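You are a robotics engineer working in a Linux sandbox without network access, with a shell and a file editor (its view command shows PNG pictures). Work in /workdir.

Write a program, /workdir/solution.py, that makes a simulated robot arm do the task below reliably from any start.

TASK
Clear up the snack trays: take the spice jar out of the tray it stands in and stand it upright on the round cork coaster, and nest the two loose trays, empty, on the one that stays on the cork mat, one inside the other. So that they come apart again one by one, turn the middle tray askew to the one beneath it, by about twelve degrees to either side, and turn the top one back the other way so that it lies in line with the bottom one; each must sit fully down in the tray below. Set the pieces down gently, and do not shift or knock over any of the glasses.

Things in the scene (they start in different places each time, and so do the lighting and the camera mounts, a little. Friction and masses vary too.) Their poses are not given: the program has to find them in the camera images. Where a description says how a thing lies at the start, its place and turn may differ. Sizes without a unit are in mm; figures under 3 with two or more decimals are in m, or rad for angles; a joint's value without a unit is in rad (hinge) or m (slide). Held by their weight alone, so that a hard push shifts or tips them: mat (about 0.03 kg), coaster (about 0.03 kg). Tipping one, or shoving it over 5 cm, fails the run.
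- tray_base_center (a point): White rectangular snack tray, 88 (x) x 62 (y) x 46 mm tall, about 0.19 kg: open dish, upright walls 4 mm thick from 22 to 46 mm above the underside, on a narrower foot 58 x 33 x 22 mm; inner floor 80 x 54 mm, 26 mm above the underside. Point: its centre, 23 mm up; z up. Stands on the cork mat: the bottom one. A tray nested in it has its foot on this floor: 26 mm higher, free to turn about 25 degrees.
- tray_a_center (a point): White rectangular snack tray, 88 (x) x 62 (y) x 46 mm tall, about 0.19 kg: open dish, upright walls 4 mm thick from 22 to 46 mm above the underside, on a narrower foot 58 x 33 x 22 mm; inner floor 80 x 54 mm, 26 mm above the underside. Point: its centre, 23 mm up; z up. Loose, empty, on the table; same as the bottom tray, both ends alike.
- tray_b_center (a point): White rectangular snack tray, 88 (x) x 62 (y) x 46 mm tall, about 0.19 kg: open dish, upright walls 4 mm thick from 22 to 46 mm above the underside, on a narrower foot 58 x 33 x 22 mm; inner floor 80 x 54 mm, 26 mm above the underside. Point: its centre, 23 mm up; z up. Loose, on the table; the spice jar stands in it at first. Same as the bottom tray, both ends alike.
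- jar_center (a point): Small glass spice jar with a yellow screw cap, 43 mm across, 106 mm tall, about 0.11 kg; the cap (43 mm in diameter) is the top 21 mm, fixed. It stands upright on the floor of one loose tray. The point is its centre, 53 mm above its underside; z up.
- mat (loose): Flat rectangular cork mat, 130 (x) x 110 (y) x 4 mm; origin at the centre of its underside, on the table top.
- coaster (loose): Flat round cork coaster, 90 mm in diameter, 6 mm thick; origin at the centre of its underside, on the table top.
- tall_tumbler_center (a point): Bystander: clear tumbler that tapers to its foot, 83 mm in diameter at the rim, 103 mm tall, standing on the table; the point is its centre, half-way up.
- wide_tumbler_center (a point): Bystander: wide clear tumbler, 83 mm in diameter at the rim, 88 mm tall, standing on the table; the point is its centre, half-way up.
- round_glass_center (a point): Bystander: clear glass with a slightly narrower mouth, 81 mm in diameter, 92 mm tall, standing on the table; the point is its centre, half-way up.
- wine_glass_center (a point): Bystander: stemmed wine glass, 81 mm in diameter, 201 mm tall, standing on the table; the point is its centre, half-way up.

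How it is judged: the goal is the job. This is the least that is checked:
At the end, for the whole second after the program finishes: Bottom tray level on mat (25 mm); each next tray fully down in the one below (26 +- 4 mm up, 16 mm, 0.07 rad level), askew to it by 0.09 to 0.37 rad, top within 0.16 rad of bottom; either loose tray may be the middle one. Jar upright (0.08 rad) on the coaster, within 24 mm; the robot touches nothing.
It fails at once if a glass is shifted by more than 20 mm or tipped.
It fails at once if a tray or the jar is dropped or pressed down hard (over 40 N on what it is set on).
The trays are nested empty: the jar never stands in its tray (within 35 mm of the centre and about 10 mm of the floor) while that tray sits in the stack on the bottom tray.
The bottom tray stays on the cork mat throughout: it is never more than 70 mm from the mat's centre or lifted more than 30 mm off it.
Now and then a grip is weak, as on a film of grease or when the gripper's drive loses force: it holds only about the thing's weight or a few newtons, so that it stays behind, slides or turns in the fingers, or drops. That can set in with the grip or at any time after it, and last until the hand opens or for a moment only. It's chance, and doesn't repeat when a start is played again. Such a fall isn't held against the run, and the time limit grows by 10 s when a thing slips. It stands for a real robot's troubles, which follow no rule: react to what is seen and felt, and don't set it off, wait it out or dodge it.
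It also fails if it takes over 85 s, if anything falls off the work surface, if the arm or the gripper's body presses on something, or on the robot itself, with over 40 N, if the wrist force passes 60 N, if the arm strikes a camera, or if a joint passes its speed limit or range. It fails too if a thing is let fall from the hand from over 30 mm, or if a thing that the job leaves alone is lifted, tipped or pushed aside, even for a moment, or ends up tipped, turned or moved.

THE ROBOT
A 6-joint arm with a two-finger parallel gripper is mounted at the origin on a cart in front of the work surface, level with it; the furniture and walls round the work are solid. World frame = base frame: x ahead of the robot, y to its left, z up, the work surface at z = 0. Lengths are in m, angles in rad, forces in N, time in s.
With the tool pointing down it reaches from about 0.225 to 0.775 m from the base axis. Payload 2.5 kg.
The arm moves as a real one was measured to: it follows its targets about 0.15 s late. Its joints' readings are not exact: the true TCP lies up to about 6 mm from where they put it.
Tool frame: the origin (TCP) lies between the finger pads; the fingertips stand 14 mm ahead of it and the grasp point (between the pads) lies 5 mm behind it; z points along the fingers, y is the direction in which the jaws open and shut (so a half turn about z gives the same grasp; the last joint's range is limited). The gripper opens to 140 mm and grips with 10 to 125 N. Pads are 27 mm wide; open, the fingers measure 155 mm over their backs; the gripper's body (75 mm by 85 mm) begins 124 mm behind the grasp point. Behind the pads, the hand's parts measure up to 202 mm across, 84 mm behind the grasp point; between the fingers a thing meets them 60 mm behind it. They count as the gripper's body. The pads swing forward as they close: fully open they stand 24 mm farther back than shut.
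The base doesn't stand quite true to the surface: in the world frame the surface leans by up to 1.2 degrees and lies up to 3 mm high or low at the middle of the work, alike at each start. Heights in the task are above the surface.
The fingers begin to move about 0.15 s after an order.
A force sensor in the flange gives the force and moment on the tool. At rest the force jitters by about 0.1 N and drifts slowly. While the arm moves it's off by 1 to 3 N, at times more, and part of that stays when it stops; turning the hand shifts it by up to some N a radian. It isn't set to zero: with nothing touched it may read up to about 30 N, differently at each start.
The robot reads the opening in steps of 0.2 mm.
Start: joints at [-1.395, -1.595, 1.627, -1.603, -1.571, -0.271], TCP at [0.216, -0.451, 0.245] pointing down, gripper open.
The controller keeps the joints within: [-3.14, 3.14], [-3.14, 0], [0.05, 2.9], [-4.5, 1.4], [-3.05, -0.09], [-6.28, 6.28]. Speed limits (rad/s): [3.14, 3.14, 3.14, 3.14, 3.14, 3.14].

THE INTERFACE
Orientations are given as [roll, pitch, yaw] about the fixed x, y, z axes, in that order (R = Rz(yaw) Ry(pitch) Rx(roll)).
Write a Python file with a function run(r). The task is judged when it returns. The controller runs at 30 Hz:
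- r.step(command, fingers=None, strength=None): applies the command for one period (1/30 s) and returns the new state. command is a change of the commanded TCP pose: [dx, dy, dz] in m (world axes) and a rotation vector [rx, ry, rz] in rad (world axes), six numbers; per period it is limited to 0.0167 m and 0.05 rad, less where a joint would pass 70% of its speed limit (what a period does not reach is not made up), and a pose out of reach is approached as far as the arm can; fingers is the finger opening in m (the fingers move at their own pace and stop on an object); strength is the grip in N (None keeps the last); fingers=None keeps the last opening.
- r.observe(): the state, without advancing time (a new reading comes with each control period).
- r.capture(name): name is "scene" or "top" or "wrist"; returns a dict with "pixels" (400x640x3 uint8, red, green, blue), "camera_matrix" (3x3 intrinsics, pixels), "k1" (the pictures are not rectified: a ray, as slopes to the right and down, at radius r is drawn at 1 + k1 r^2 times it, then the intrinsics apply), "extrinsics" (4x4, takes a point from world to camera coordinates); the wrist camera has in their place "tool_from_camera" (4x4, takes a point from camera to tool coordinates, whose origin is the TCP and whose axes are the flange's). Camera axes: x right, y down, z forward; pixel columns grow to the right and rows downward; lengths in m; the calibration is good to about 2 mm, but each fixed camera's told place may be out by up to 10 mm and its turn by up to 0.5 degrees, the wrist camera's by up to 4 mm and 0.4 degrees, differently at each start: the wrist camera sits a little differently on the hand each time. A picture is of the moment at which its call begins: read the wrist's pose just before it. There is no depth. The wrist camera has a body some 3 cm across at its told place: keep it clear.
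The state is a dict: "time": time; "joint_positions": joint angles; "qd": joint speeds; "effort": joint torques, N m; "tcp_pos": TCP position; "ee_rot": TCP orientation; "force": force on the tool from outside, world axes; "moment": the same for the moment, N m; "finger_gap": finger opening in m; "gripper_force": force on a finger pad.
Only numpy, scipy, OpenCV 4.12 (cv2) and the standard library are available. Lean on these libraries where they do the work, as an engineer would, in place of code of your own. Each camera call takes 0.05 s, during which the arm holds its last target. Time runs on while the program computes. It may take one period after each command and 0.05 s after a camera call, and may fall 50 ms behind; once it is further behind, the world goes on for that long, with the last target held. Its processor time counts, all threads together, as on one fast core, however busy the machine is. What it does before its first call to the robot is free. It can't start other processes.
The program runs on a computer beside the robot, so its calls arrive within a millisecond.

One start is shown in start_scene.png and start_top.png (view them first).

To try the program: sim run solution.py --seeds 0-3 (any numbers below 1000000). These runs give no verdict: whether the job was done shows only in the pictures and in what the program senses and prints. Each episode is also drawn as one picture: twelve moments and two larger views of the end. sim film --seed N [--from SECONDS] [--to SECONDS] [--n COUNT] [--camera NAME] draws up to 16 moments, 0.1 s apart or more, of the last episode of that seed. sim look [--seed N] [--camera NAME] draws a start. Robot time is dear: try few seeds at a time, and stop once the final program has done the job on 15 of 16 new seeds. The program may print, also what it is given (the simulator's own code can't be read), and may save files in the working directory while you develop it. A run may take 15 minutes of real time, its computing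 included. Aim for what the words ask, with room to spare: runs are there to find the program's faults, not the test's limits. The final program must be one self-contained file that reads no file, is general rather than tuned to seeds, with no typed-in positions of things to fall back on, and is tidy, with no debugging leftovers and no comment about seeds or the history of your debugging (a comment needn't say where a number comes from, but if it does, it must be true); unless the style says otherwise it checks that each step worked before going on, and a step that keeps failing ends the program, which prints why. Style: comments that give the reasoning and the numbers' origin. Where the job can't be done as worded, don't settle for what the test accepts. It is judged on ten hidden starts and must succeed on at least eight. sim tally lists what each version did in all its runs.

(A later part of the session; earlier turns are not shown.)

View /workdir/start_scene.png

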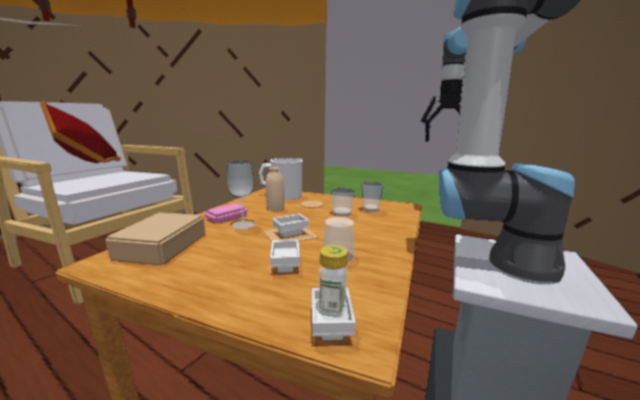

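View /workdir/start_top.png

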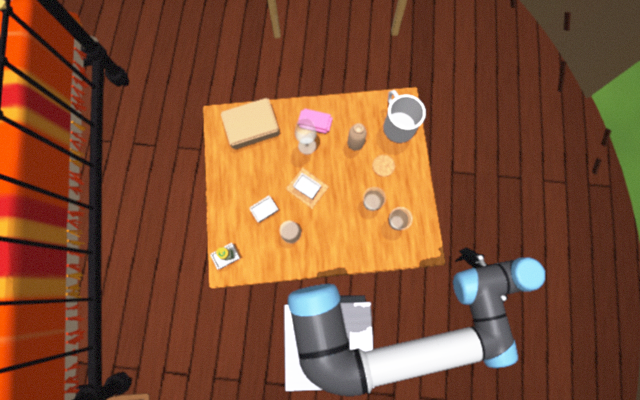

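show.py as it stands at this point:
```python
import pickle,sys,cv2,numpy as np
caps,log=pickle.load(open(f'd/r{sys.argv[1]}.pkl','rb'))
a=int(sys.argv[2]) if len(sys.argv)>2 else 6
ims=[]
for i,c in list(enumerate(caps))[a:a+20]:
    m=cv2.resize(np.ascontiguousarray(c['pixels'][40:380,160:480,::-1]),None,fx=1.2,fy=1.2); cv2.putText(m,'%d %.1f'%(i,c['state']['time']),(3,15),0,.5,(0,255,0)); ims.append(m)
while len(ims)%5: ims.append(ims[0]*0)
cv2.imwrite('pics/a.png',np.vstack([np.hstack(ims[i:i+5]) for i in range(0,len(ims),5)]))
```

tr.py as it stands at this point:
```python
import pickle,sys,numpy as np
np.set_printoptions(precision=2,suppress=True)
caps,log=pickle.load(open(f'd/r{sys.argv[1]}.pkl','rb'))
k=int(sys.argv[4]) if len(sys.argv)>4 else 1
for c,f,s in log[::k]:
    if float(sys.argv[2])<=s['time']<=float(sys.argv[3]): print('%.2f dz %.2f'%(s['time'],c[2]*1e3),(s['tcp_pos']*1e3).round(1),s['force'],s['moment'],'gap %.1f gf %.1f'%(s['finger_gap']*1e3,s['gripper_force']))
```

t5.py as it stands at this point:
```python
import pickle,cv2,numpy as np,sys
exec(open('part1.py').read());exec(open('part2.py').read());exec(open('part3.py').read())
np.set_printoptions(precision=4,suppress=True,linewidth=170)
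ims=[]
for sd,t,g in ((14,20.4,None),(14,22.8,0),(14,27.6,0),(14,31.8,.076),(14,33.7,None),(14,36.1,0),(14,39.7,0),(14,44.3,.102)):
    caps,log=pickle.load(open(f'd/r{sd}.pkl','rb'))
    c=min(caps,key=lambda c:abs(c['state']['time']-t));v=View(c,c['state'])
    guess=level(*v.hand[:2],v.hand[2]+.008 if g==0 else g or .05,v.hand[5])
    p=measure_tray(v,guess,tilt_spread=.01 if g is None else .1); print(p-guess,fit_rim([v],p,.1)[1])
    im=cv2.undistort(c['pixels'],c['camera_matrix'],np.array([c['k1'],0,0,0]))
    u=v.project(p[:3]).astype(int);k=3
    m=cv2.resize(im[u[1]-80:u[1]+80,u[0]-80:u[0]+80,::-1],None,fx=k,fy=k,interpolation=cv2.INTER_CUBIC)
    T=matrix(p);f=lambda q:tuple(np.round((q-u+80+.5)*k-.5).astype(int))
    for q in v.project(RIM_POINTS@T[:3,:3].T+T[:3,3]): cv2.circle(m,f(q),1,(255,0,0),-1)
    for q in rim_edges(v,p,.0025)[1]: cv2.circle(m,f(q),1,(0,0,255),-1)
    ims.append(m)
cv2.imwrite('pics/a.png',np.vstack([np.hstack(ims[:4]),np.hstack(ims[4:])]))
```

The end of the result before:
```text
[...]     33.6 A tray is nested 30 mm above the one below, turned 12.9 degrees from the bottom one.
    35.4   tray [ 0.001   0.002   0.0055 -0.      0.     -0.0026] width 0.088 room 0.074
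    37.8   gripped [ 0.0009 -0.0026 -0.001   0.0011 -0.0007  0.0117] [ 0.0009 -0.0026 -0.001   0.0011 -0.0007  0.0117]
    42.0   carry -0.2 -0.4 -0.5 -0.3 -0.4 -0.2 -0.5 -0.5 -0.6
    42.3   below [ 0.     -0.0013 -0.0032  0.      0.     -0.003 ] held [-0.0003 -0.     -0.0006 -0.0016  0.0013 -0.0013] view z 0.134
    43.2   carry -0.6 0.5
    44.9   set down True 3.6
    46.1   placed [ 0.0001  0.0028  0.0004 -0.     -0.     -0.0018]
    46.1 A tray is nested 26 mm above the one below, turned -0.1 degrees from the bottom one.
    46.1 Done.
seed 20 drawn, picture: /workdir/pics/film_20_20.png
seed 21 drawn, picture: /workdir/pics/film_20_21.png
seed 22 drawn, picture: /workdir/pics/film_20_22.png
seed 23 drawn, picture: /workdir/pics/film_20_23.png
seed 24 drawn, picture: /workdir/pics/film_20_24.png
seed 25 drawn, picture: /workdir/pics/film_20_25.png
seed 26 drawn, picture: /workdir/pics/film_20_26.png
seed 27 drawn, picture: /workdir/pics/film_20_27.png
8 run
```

```bash
cd /workdir; cat > t7.py <<'E'
import pickle,cv2,numpy as np,sys,time,os
for f in os.environ.get('SRC','part1.py part2.py part3.py').split(): exec(open(f).read())
np.set_printoptions(precision=3,suppress=True,linewidth=170)
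ims=[]
for sd in sys.argv[1:]:
    caps,log=pickle.load(open(f'd/r{sd}.pkl','rb'))
    V=[View(c,c['state']) for c in caps[:6]];S=Scene(V)
    g=work_area(0.09,0.0017)
    im=cv2.applyColorMap((np.clip(mean_slice(V,'pale',g)/0.5,0,1)*255).astype(np.uint8),cv2.COLORMAP_BONE)
    px=lambda p:tuple(int(round(a)) for a in g.index(p[0],p[1])[::-1])
    for b in S.bystanders: cv2.circle(im,px(b),int(b[2]/g.cell),(0,0,255) if b[3]>0.2 else (255,200,0))
    cv2.circle(im,px(S.coaster),int(.045/g.cell),(0,255,0))
    B=np.array(S.bystanders);w=[]
    for c,f,s in log[200:]:
        p=measured_pose(s);gap=s['finger_gap'];bx=hand_boxes(gap);hold=s['gripper_force']>5
        if hold: bx=(JarLoad(None) if gap<.05 else TrayLoad(None,int(gap>.075))).boxes()
        d=side_gaps(p,bx,B);dz=p[2]+np.array(bx)[:,3,None]-B[:,3]
        w.append((np.where((d>0)&(dz>0),np.hypot(d,dz),np.maximum(d,dz)).min(),s['time']))
        cv2.circle(im,px(p),1,(0,int(np.clip((p[2]-.04)*2200,0,255)),255) if hold else (120,120,120),-1)
    print(sd,'min clearance %.3f at %.1f'%min(w),[round(t[2],3) for t in S.stack+S.loose])
    ims.append(cv2.putText(im[::-1,::-1].copy(),sd,(5,400),0,.7,(0,255,0)))
while len(ims)%3: ims.append(ims[0]*0)
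cv2.imwrite('pics/b.png',np.vstack([np.hstack(ims[i:i+3]) for i in range(0,len(ims),3)]))
E
python3 t7.py 14 20 21 22 23 24 25 26 27; python3 - <<'E'
import pickle
caps,log=pickle.load(open('/workdir/d/r27.pkl','rb'));print([(i,round(c['state']['time'],1)) for i,c in enumerate(caps) if 28<c['state']['time']<34])
E
python3 show.py 27 30; python3 tr.py 27 29.3 32.6 3
```

View /workdir/pics/b.png

View /workdir/pics/a.png

```text
glasses [0.59, 0.5, 0.43] [-0.01  -0.012]
14 min clearance 0.021 at 9.1 [np.float64(0.048), np.float64(0.053), np.float64(0.043)]
glasses [0.73, 0.41, 0.35] [ 0.009 -0.016]
20 min clearance 0.017 at 36.6 [np.float64(0.05), np.float64(0.043), np.float64(0.053)]
glasses [0.62, 0.54, 0.4] [ 0.007 -0.019]
21 min clearance 0.017 at 17.3 [np.float64(0.052), np.float64(0.053), np.float64(0.055)]
glasses [0.54, 0.47, 0.46] [ 0.019 -0.022]
22 min clearance 0.031 at 28.1 [np.float64(0.047), np.float64(0.034), np.float64(0.052)]
glasses [0.58, 0.54, 0.46] [-0.006 -0.011]
23 min clearance 0.020 at 47.1 [np.float64(0.051), np.float64(0.054), np.float64(0.045)]
glasses [0.48, 0.46, 0.37] [ 0.015 -0.025]
24 min clearance -0.025 at 17.8 [np.float64(0.043), np.float64(0.05), np.float64(0.051)]
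glasses [0.45, 0.43, 0.42] [ 0.006 -0.012]
25 min clearance 0.021 at 10.3 [np.float64(0.045), np.float64(0.046), np.float64(0.041)]
glasses [0.5, 0.49, 0.43] [ 0.019 -0.022]
26 min clearance 0.017 at 10.6 [np.float64(0.045), np.float64(0.044), np.float64(0.055)]
glasses [0.5, 0.43, 0.28] [-0.008 -0.033]
27 min clearance 0.001 at 24.1 [np.float64(0.043), np.float64(0.051), np.float64(0.048)]
[(31, 28.2), (32, 28.6), (33, 28.9), (34, 29.1), (35, 29.5), (36, 29.9), (37, 30.3), (38, 30.6), (39, 33.5)]
29.30 dz 0.05 [592.9  26.4 101. ] [-8.73 -2.37 -0.25] [-0.07  0.28  0.04] gap 60.1 gf 45.5
29.40 dz 0.05 [592.9  26.4 101. ] [-8.47 -2.49 -0.61] [-0.07  0.28  0.04] gap 60.1 gf 45.5
29.50 dz 0.05 [592.9  26.4 101.1] [-8.48 -2.23 -0.45] [-0.07  0.27  0.04] gap 60.1 gf 45.5
29.65 dz 0.56 [592.9  26.4 101.3] [-8.33 -2.73 -0.48] [-0.07  0.27  0.03] gap 60.1 gf 45.5
29.75 dz 0.56 [592.5  26.4 101.7] [-7.99 -2.23 -0.45] [-0.07  0.19  0.03] gap 60.1 gf 45.5
29.85 dz 0.56 [589.   26.8 102.9] [-7.58 -1.89 -0.4 ] [-0.07  0.12  0.03] gap 60.1 gf 45.5
30.00 dz 0.00 [574.1  28.2 105.3] [-9.96 -1.22 -1.41] [-0.03  0.49  0.03] gap 60.1 gf 45.5
30.10 dz 0.00 [562.7  29.3 106.2] [-8.29 -2.09 -1.14] [-0.08  0.12  0.04] gap 60.1 gf 45.5
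30.20 dz -0.22 [546.   30.8 106.5] [-7.89 -0.9  -0.15] [-0.06  0.22  0.03] gap 60.1 gf 45.5
30.35 dz -0.22 [520.6  33.3 106.2] [-11.33  -1.72  -0.14] [-0.02  0.6   0.03] gap 60.1 gf 45.5
30.45 dz -0.22 [510.8  34.3 105.8] [-8.61 -1.47 -0.95] [-0.04  0.33  0.03] gap 60.1 gf 45.5
30.55 dz 0.00 [503.8  34.9 105.1] [-8.78 -2.13 -0.5 ] [-0.04  0.4   0.03] gap 60.1 gf 45.5
30.65 dz 0.00 [501.   35.2 104.8] [-8.25 -2.01 -0.06] [-0.05  0.3   0.03] gap 60.1 gf 45.5
30.80 dz -1.29 [499.9  35.3 104.4] [-8.33 -1.86 -0.46] [-0.06  0.23  0.04] gap 60.1 gf 45.5
30.90 dz -2.57 [499.6  35.4 102.6] [-8.17 -2.07  0.6 ] [-0.06  0.23  0.03] gap 60.1 gf 45.5
31.00 dz -2.33 [498.4  35.6  97.6] [-8.36 -2.37  0.07] [-0.08  0.34  0.03] gap 60.1 gf 45.5
31.10 dz -1.04 [496.4  35.9  90.9] [-9.72 -0.46 -1.5 ] [-0.11  0.59  0.03] gap 60.1 gf 45.5
31.20 dz 0.00 [494.7  36.1  85.8] [-8.77 -2.32 -0.76] [-0.16  0.74  0.02] gap 60.1 gf 45.5
31.30 dz -0.62 [494.   36.2  83.5] [-8.09 -2.32 -1.4 ] [-0.17  0.71  0.03] gap 60.1 gf 45.5
31.40 dz -0.83 [493.9  36.3  82.1] [-8.09 -1.84 -0.76] [-0.16  0.7   0.02] gap 60.1 gf 45.5
31.50 dz -0.83 [493.9  36.3  80. ] [-8.54 -2.12 -0.82] [-0.17  0.72  0.03] gap 60.1 gf 45.5
31.60 dz -0.33 [493.9  36.3  77.6] [-8.87 -1.73 -0.65] [-0.16  0.71  0.02] gap 60.1 gf 45.5
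31.70 dz 0.00 [493.9  36.3  75.7] [-9.14 -1.94 -1.15] [-0.15  0.73  0.02] gap 60.1 gf 45.5
31.80 dz 0.00 [493.9  36.3  75. ] [-8.44 -1.65 -0.79] [-0.16  0.72  0.03] gap 60.1 gf 45.5
31.90 dz 0.00 [493.9  36.3  74.8] [-8.71 -1.8  -0.07] [-0.16  0.71  0.02] gap 60.1 gf 45.5
32.00 dz -0.17 [493.9  36.3  74.7] [-9.13 -2.01 -0.47] [-0.16  0.72  0.03] gap 60.1 gf 45.5
32.10 dz -0.17 [493.9  36.3  74.6] [-8.99 -1.91 -0.24] [-0.16  0.72  0.03] gap 60.1 gf 45.5
32.20 dz -0.17 [493.9  36.3  74.2] [-8.92 -1.88 -0.26] [-0.15  0.73  0.03] gap 60.1 gf 45.5
32.30 dz -0.17 [493.9  36.3  73.8] [-9.36 -2.28  0.54] [-0.2   0.79  0.03] gap 60.1 gf 45.5
32.40 dz -0.17 [494.   36.2  73.4] [-10.44  -2.94   3.2 ] [-0.35  1.24  0.01] gap 60.1 gf 45.8
32.50 dz 0.00 [493.9  36.2  73.2] [-11.28  -2.64   4.78] [-0.44  1.51  0.02] gap 60.1 gf 46.0
32.60 dz 0.00 [494.   36.2  73.3] [-9.07 -2.17  0.39] [-0.14  0.67  0.02] gap 62.3 gf 4.4
```

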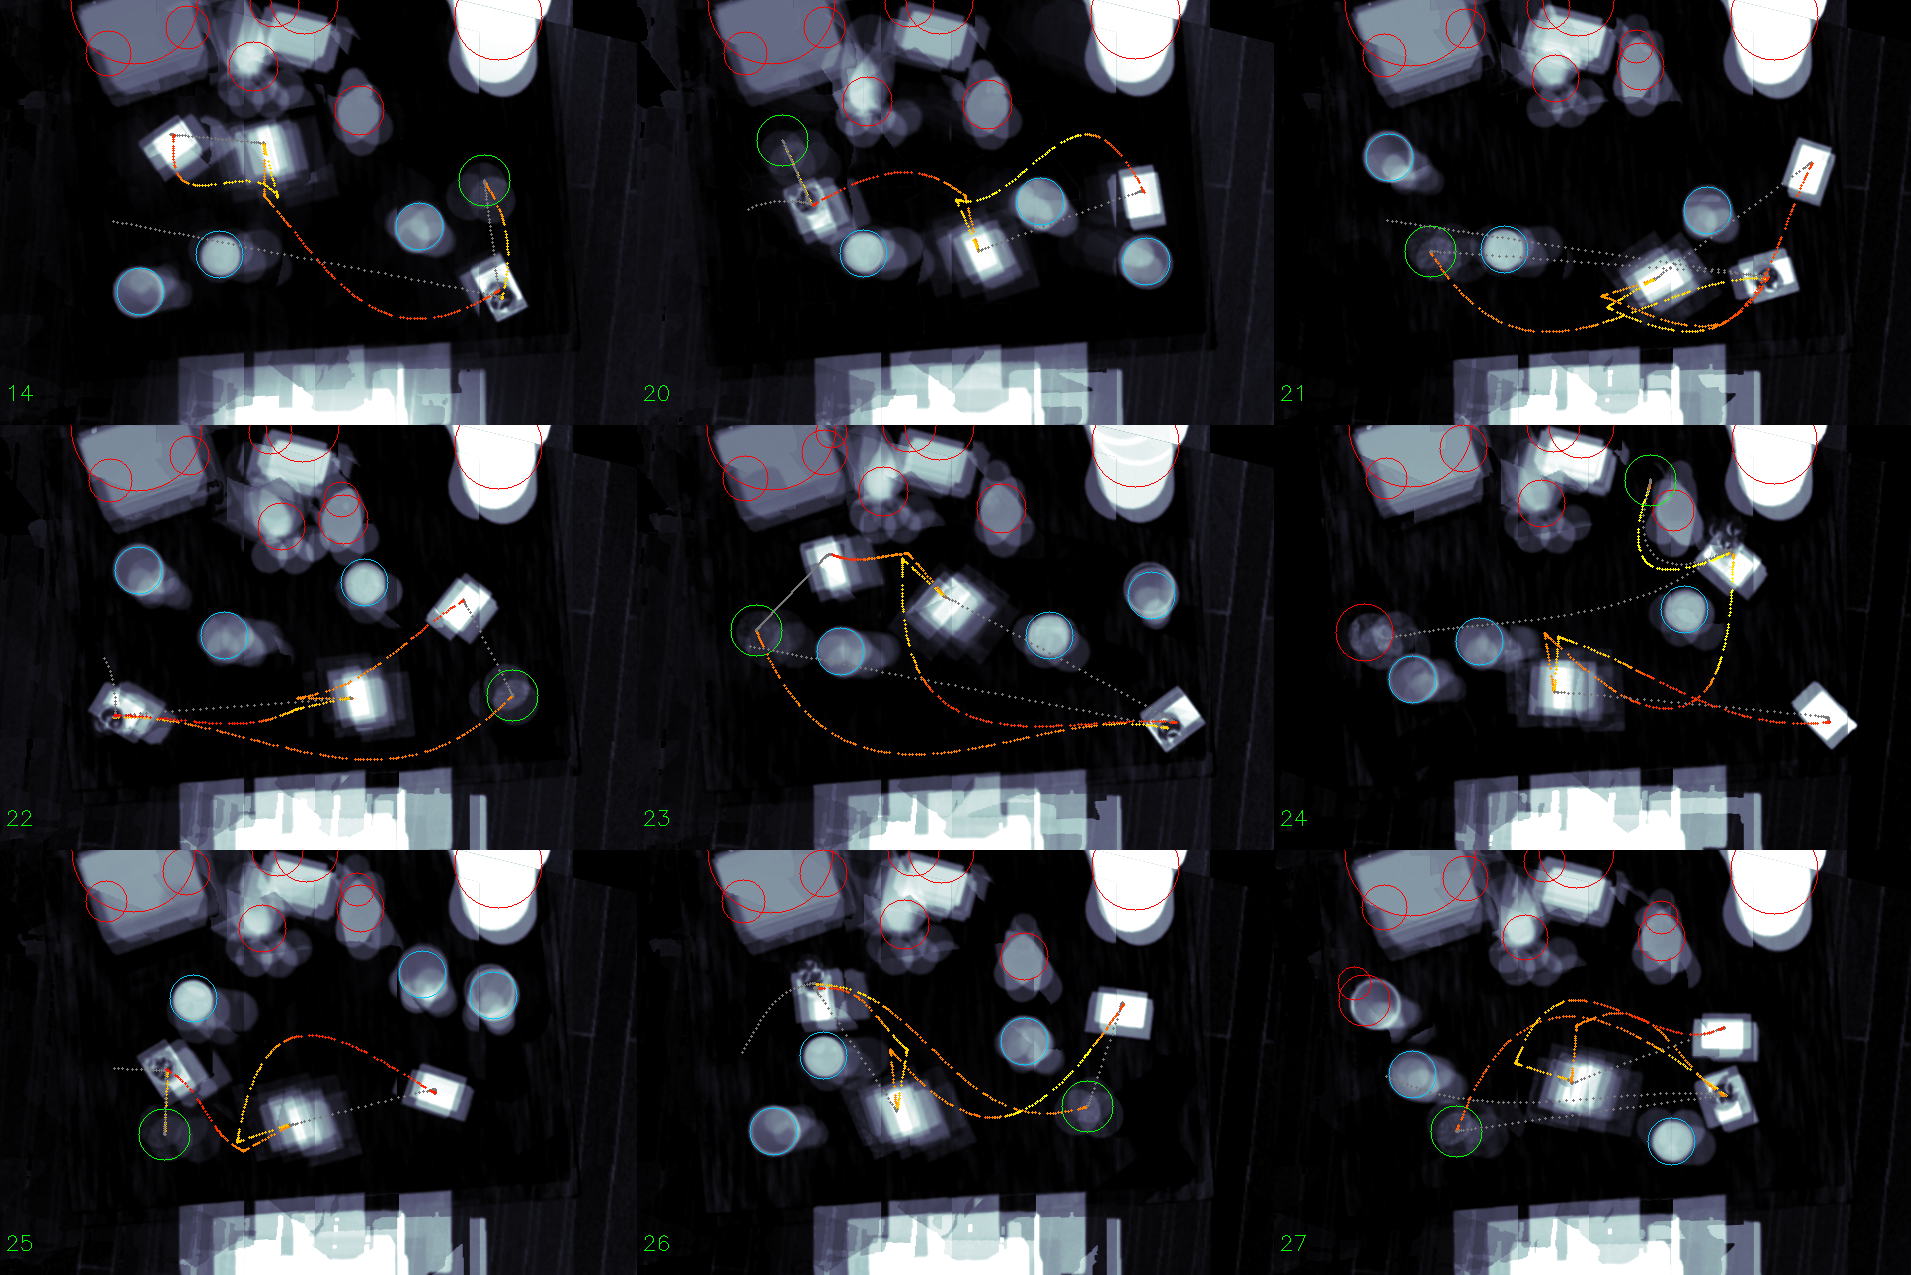

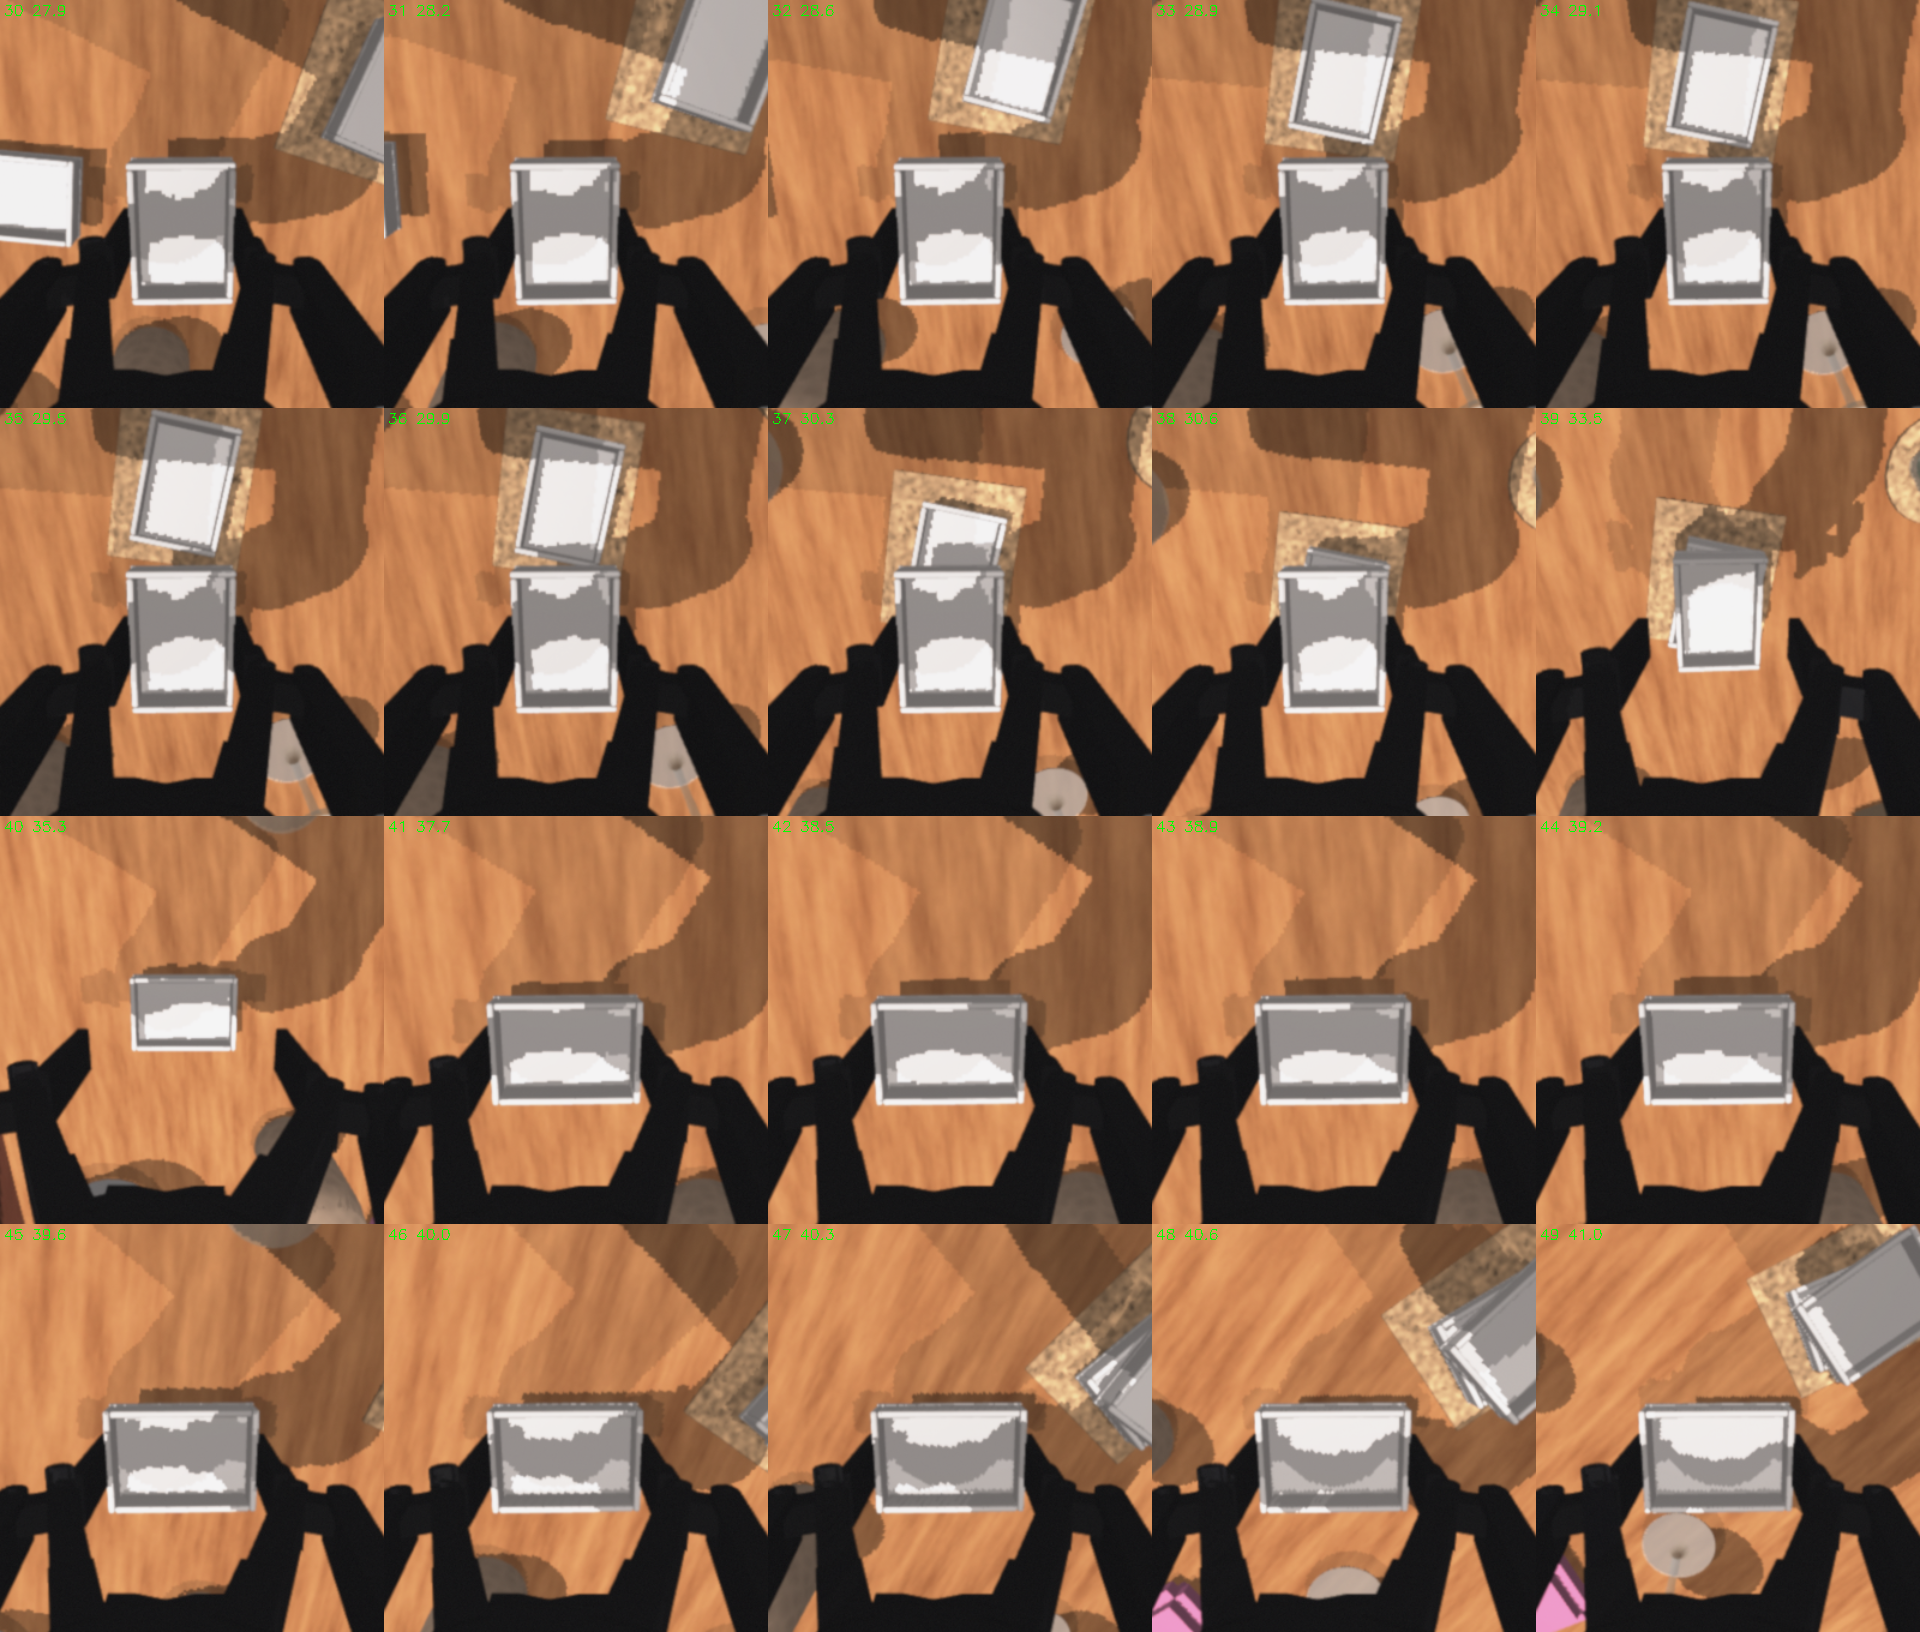

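```bash
cd /workdir; cat > t8.py <<'E'
import pickle,cv2,numpy as np,sys,time,os,glob
for f in 'part1.py part2.py part3.py'.split(): exec(open(f).read())
np.set_printoptions(precision=3,suppress=True,linewidth=170)
import builtins
P=builtins.print; print=lambda *a:None
def score(V,g,r):
    sh=disc_shape(r,g.cell)
    return (correlate(mean_slice(V,'thing',g),band(sh,-.004,0)-band(sh,.001,.005))+correlate(mean_slice(V,'outline',g),band(sh,-.002,.002)-band(sh,.004,.008)))/2
for f in sorted(glob.glob('d/r*.pkl')+glob.glob('d/sv9.pkl')):
    d=pickle.load(open(f,'rb')); caps=d[0] if 'sv' not in f else d[2:]
    V=[View(c,c['state']) for c in caps[:6]];S=Scene(V)
    S.slope*=min(1,.021/np.hypot(*S.slope))
    g=work_area(S.ground([.53,0])+.006,lean=S.slope); s=score(V,g,.045)
    free=(S.table>.01)&(g.distance_to(S.stack[0])>.08)
    o=[]
    for i in range(2):
        p,v=g.peak(s*free);o.append(f'{p[:2]} {v:.2f}');free&=g.distance_to(p)>.05
    rims=np.max([S.rim_score(V,*r) for r in GLASS_RIMS],0); free=S.table>.01
    for t in S.stack+S.loose: free&=g.distance_to(t)>.07
    q=[]
    for i in range(4):
        p,v=g.peak(rims*free);q.append(round(float(v),2));free&=g.distance_to(p)>.06
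    ver=''
    for a,c in zip(caps[6:],caps[7:]):
        if a['state']['gripper_force']>5 and a['state']['finger_gap']<.05 and c['state']['gripper_force']<5:
            v=View(c,c['state']);g2=Grid(level(*v.hand[:2],S.ground(v.hand)+.006),.08,.08,.002);p,sc=g2.peak(score([v],g2,.045));ver+=f' {sc:.2f}/{apart(p,v.hand):.3f}'
    P(f,S.coaster[:2],o,q,ver)
E
python3 t8.py; python3 - <<'E'
import pickle,glob,numpy as np
for f in sorted(glob.glob('/workdir/d/r*.pkl')):
    caps,log=pickle.load(open(f,'rb'));o=[];cur=[]
    for c,fg,s in log:
        if fg==0: cur.append(s['gripper_force'])
        elif cur:
            a=np.array(cur);a=a[np.argmax(a>15)+3:];o.append('%.0f-%.0f'%(a.min(),a.max()));cur=[]
    print(f,o)
E
```

```text
d/r1.pkl [0.488 0.375] ['[0.491 0.378] 0.59', '[ 0.53  -0.165] 0.30'] [0.64, 0.48, 0.43, 0.18]  0.63/0.003
d/r14.pkl [ 0.584 -0.282] ['[ 0.584 -0.282] 0.70', '[0.455 0.162] 0.29'] [0.59, 0.5, 0.43, 0.22]  0.60/0.004
d/r15.pkl [0.509 0.357] ['[0.509 0.36 ] 0.64', '[ 0.482 -0.171] 0.28'] [0.72, 0.53, 0.5, 0.19]  0.61/0.002
d/r16.pkl [0.383 0.372] ['[0.383 0.375] 0.63', '[0.791 0.129] 0.25'] [0.66, 0.54, 0.51, 0.18]  0.61/0.004
d/r17.pkl [ 0.392 -0.252] ['[ 0.395 -0.252] 0.74', '[ 0.581 -0.261] 0.41'] [0.51, 0.51, 0.5, 0.21]  0.83/0.034 0.12/0.093 0.12/0.097 0.12/0.097
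d/r20.pkl [0.653 0.294] ['[0.653 0.294] 0.58', '[0.461 0.156] 0.28'] [0.73, 0.41, 0.35, 0.23]  0.61/0.006
d/r21.pkl [0.464 0.276] ['[0.464 0.273] 0.64', '[0.464 0.15 ] 0.25'] [0.62, 0.54, 0.4, 0.17]  0.67/0.002
d/r22.pkl [ 0.431 -0.33 ] ['[ 0.431 -0.33 ] 0.72', '[ 0.626 -0.084] 0.27'] [0.53, 0.47, 0.45, 0.23]  0.64/0.003
d/r23.pkl [0.542 0.339] ['[0.542 0.339] 0.67', '[ 0.536 -0.162] 0.35'] [0.58, 0.54, 0.46, 0.2]  0.66/0.002
d/r24.pkl [ 0.797 -0.099] ['[0.539 0.393] 0.59', '[ 0.581 -0.159] 0.27'] [0.49, 0.49, 0.37, 0.18]  0.33/0.072
d/r25.pkl [0.407 0.261] ['[0.404 0.261] 0.59', '[0.638 0.21 ] 0.27'] [0.45, 0.43, 0.42, 0.18]  0.66/0.004
d/r26.pkl [ 0.455 -0.225] ['[ 0.455 -0.225] 0.76', '[0.545 0.222] 0.31'] [0.56, 0.47, 0.44, 0.18]  0.68/0.003
d/r27.pkl [0.413 0.231] ['[0.413 0.234] 0.65', '[ 0.398 -0.138] 0.36'] [0.48, 0.44, 0.43, 0.18]  0.74/0.004
d/sv9.pkl [ 0.485 -0.234] ['[ 0.482 -0.234] 0.67', '[ 0.494 -0.105] 0.24'] [0.7, 0.53, 0.45, 0.18] 
/workdir/d/r1.pkl ['23-42', '43-45', '43-44']
/workdir/d/r14.pkl ['44-45', '45-46', '47-47']
/workdir/d/r15.pkl ['44-45', '46-48', '47-47']
/workdir/d/r16.pkl ['44-45']
/workdir/d/r17.pkl ['45-45', '45-45', '45-45', '45-45']
/workdir/d/r20.pkl ['45-45', '47-47', '47-47']
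/workdir/d/r21.pkl ['44-45', '46-47', '47-47']
/workdir/d/r22.pkl ['45-45', '49-50', '48-49']
/workdir/d/r23.pkl ['45-45', '50-50', '47-48']
/workdir/d/r24.pkl ['46-46', '47-47', '46-47']
/workdir/d/r25.pkl ['16-45', '48-49', '48-49']
/workdir/d/r26.pkl ['44-45', '47-47', '47-49']
/workdir/d/r27.pkl ['44-45', '45-46', '49-50']
```

```bash
cd /workdir; python3 tr.py 25 9.8 17.2 5; python3 tr.py 1 11 17 6
```

```text
9.88 dz 0.00 [515.9 256.   89.7] [ 0.31 -4.1   0.17] [0.14 0.01 0.06] gap 67.0 gf 0.0
10.04 dz 0.00 [516.  256.   89.1] [ 0.49 -3.84  0.21] [0.14 0.   0.05] gap 64.7 gf 0.0
10.21 dz 0.00 [516.1 256.1  89.3] [-0.98 -4.23  4.31] [0.07 0.44 0.04] gap 43.8 gf 44.7
10.43 dz 0.74 [515.9 256.   89.3] [-0.01 -4.24 -0.81] [ 0.13 -0.    0.05] gap 41.9 gf 17.8
10.59 dz 1.11 [515.9 256.   91.9] [-0.13 -4.21 -1.22] [ 0.13 -0.02  0.05] gap 42.0 gf 15.8
10.76 dz 0.19 [516.  256.   96.5] [ 0.26 -4.12 -0.62] [ 0.13 -0.01  0.05] gap 42.0 gf 15.8
10.93 dz 0.00 [516.  256.   98.7] [ 0.16 -3.65 -0.52] [ 0.13 -0.    0.05] gap 42.0 gf 15.8
11.14 dz 1.48 [515.9 256.   99. ] [ 0.08 -3.65 -0.99] [ 0.13 -0.01  0.05] gap 42.0 gf 15.8
11.31 dz 2.59 [515.8 255.9 103.9] [-0.34 -3.78 -1.18] [ 0.12 -0.02  0.05] gap 42.0 gf 15.8
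11.53 dz 0.37 [516.  256.  117.3] [ 0.4  -4.63 -0.61] [ 0.14 -0.    0.06] gap 42.0 gf 15.8
11.69 dz 0.56 [515.6 256.1 122. ] [ 1.21 -4.16 -0.87] [ 0.13 -0.06  0.06] gap 42.0 gf 15.8
11.86 dz 0.56 [506.7 256.4 124.8] [ 0.92 -3.83 -0.57] [ 0.11 -0.15  0.05] gap 42.0 gf 15.8
12.07 dz 0.00 [480.5 257.6 127.1] [ 1.11 -3.96 -0.67] [ 0.13 -0.1   0.06] gap 42.0 gf 15.8
12.29 dz -1.79 [441.2 259.6 126.9] [-2.32 -4.08 -0.78] [0.16 0.29 0.06] gap 42.0 gf 15.8
12.46 dz -4.34 [421.  260.5 120.7] [-0.2  -4.32 -0.3 ] [0.14 0.08 0.06] gap 42.0 gf 15.8
12.68 dz -1.81 [408.1 260.9  98.8] [-0.01 -4.02 -1.08] [0.12 0.06 0.06] gap 42.0 gf 15.8
12.84 dz 0.00 [407.  261.   90.3] [ 0.83 -4.7  -0.4 ] [0.14 0.01 0.06] gap 42.0 gf 15.8
13.06 dz -0.44 [406.9 261.   88.4] [ 0.35 -3.93 -0.77] [0.14 0.   0.06] gap 42.0 gf 15.8
13.22 dz -0.50 [407.  261.   87.3] [ 0.33 -4.1  -0.53] [0.14 0.   0.06] gap 42.0 gf 15.8
13.39 dz -0.62 [406.9 261.   85.5] [ 0.27 -4.04 -0.66] [0.14 0.   0.06] gap 42.0 gf 15.8
13.56 dz -0.83 [407.  261.   83.2] [ 0.01 -3.73 -0.2 ] [0.13 0.   0.05] gap 42.0 gf 15.8
13.72 dz -0.13 [406.9 261.   79.4] [-0.02 -3.63 -0.77] [ 0.12 -0.    0.05] gap 42.0 gf 15.8
13.89 dz 0.00 [406.9 261.   77.6] [-0.21 -3.63 -0.79] [ 0.13 -0.02  0.05] gap 42.0 gf 15.8
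14.06 dz 0.00 [406.9 261.   77.3] [-0.45 -3.4  -0.58] [ 0.12 -0.01  0.05] gap 42.0 gf 15.8
14.22 dz -0.17 [406.9 261.   77.1] [-0.37 -3.36 -0.79] [ 0.12 -0.02  0.05] gap 42.0 gf 15.8
14.39 dz -0.17 [406.9 261.   76.3] [-0.32 -3.27 -0.46] [ 0.12 -0.01  0.05] gap 42.0 gf 15.8
14.56 dz -0.17 [406.9 261.   75.5] [-0.49 -3.56 -0.24] [ 0.12 -0.01  0.04] gap 42.0 gf 15.8
14.72 dz -0.17 [406.9 261.   74.7] [-0.39 -3.86 -0.47] [ 0.13 -0.02  0.05] gap 42.0 gf 15.8
14.89 dz -0.17 [406.9 261.   73.8] [ 0.11 -3.38 -0.27] [ 0.12 -0.    0.05] gap 42.0 gf 15.8
15.06 dz -0.17 [406.9 261.   73. ] [ 0.14 -3.61 -0.49] [ 0.12 -0.01  0.05] gap 42.0 gf 15.8
15.22 dz -0.17 [406.9 261.   72.2] [-0.14 -3.67 -0.66] [ 0.12 -0.    0.05] gap 42.0 gf 15.8
15.39 dz -0.17 [406.9 261.   71.3] [ 0.08 -3.44 -0.29] [ 0.13 -0.    0.05] gap 42.0 gf 15.8
15.56 dz -0.17 [406.9 261.   70.5] [ 0.39 -3.88 -0.57] [0.12 0.   0.05] gap 42.0 gf 15.8
15.72 dz -0.17 [406.9 261.   69.7] [ 0.31 -3.94 -0.39] [0.13 0.01 0.05] gap 42.0 gf 15.8
15.89 dz -0.17 [406.9 261.   68.8] [ 0.22 -3.93 -0.56] [ 0.12 -0.    0.05] gap 42.0 gf 15.8
16.06 dz -0.17 [406.9 261.   68. ] [-0.19 -3.14  1.86] [0.19 0.19 0.04] gap 42.0 gf 16.0
16.23 dz -0.17 [407.  261.1  67.3] [-0.12 -3.41  1.35] [0.18 0.21 0.05] gap 42.0 gf 15.8
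16.39 dz -0.17 [407.  261.   66.5] [-0.56 -3.23  1.65] [0.16 0.21 0.04] gap 42.0 gf 15.8
16.56 dz -0.17 [407.  261.   65.7] [-0.48 -3.51  1.32] [0.15 0.2  0.05] gap 42.0 gf 15.8
16.73 dz -0.17 [407.  261.   64.8] [-0.63 -3.99  1.96] [0.15 0.2  0.05] gap 42.0 gf 15.8
16.89 dz 0.00 [407.  261.   64.6] [ 0.24 -3.89 -0.63] [ 0.14 -0.01  0.05] gap 42.0 gf 15.7
17.06 dz 0.56 [407.  261.   64.8] [ 0.08 -3.85  0.29] [ 0.14 -0.    0.05] gap 67.0 gf 0.0
11.08 dz 0.00 [ 470.9 -269.9  100.7] [-5.16 -5.55 -1.65] [ 0.01 -0.01  0.01] gap 75.0 gf 0.0
11.28 dz 0.00 [ 471.  -270.    99.6] [-4.57 -6.07 -2.16] [ 0.   -0.01  0.02] gap 56.8 gf 0.0
11.48 dz 0.00 [ 471.  -270.1   99.7] [-5.86 -5.11  2.02] [0.29 0.43 0.01] gap 44.3 gf 39.9
11.73 dz 1.85 [ 470.9 -269.9  100.3] [-4.53 -6.09 -3.89] [ 0.01 -0.02  0.02] gap 44.3 gf 39.6
11.93 dz 1.48 [ 470.9 -269.9  109. ] [-4.37 -6.3  -2.8 ] [-0.01 -0.02  0.02] gap 44.3 gf 39.6
12.13 dz 0.00 [ 471.  -270.   117.8] [-4.82 -5.96 -3.09] [ 0.   -0.02  0.03] gap 44.3 gf 39.6
12.38 dz 1.55 [ 470.9 -269.9  119.6] [-4.74 -6.06 -3.81] [-0.   -0.02  0.02] gap 44.3 gf 39.6
12.58 dz 1.55 [ 470.9 -269.9  125.9] [-4.6  -5.16 -3.25] [ 0.   -0.02  0.01] gap 44.3 gf 39.6
12.78 dz 0.56 [ 470.9 -269.9  132.6] [-5.22 -6.06 -3.05] [-0.04 -0.06  0.01] gap 44.3 gf 39.6
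12.98 dz 0.56 [ 462.9 -260.8  135.8] [-3.21 -8.29 -2.76] [-0.14 -0.13  0.04] gap 44.3 gf 39.6
13.18 dz -1.89 [ 438.1 -230.7  138. ] [-4.56 -5.29 -2.17] [-0.03 -0.03  0.02] gap 44.3 gf 39.6
13.38 dz -4.46 [ 411.4 -195.   128. ] [-5.15 -5.19 -2.94] [0.01 0.02 0.02] gap 44.3 gf 39.6
13.58 dz -0.69 [ 389.4 -161.3  105.2] [-5.99 -6.8  -3.78] [-0.06 -0.03  0.03] gap 44.3 gf 39.6
13.78 dz -0.18 [ 367.4 -120.5   95.9] [-5.13 -7.02 -3.05] [-0.02 -0.01  0.02] gap 44.3 gf 39.6
13.98 dz -0.18 [348.4 -74.9  94. ] [-4.93 -5.71 -2.25] [-0.    0.02  0.03] gap 41.5 gf 27.2
14.18 dz -0.17 [334.8 -27.1  92.8] [-2.55 -6.88 -1.7 ] [-0.    0.01  0.04] gap 41.7 gf 23.0
14.38 dz -0.17 [327.7  21.9  91.7] [-5.55 -6.36 -2.16] [0.02 0.02 0.02] gap 41.7 gf 23.0
14.58 dz -0.15 [327.5  71.4  90.7] [-5.61 -4.92 -3.35] [0.01 0.02 0.03] gap 41.7 gf 23.0
14.78 dz -0.14 [334.6 120.3  89.9] [-4.28 -6.74 -3.24] [0.02 0.01 0.02] gap 41.7 gf 23.0
14.98 dz -0.13 [348.3 168.   89.2] [-4.8  -6.86 -2.2 ] [0.03 0.01 0.03] gap 41.7 gf 23.0
15.18 dz -0.11 [368.  213.7  88.5] [-5.24 -6.17 -4.06] [0.04 0.01 0.02] gap 41.7 gf 23.0
15.38 dz -0.10 [392.6 257.1  87.8] [-4.05 -7.13 -2.76] [0.05 0.   0.02] gap 41.7 gf 23.0
15.58 dz -0.09 [421.2 298.1  87.2] [-5.94 -6.61 -3.91] [0.04 0.   0.02] gap 41.7 gf 23.0
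15.78 dz 0.05 [452.9 336.6  86.7] [-4.75 -5.63 -4.56] [ 0.07 -0.04  0.02] gap 41.7 gf 23.0
15.98 dz 0.03 [479.1 365.5  86.5] [-4.38 -5.66 -2.97] [ 0.15 -0.13  0.02] gap 41.7 gf 23.0
16.23 dz -0.59 [487.5 374.5  85.9] [-5.08 -5.82 -2.77] [ 0.04 -0.03  0.02] gap 41.7 gf 23.0
16.43 dz 0.00 [487.9 374.9  82.9] [-4.93 -6.07 -2.69] [ 0.03 -0.02  0.02] gap 41.7 gf 23.0
16.63 dz 0.00 [487.9 375.   81.4] [-4.92 -5.77 -2.91] [ 0.02 -0.    0.01] gap 41.7 gf 23.0
16.83 dz -0.50 [487.9 375.   81.2] [-5.13 -5.82 -2.86] [ 0.02 -0.01  0.01] gap 41.7 gf 23.0
```

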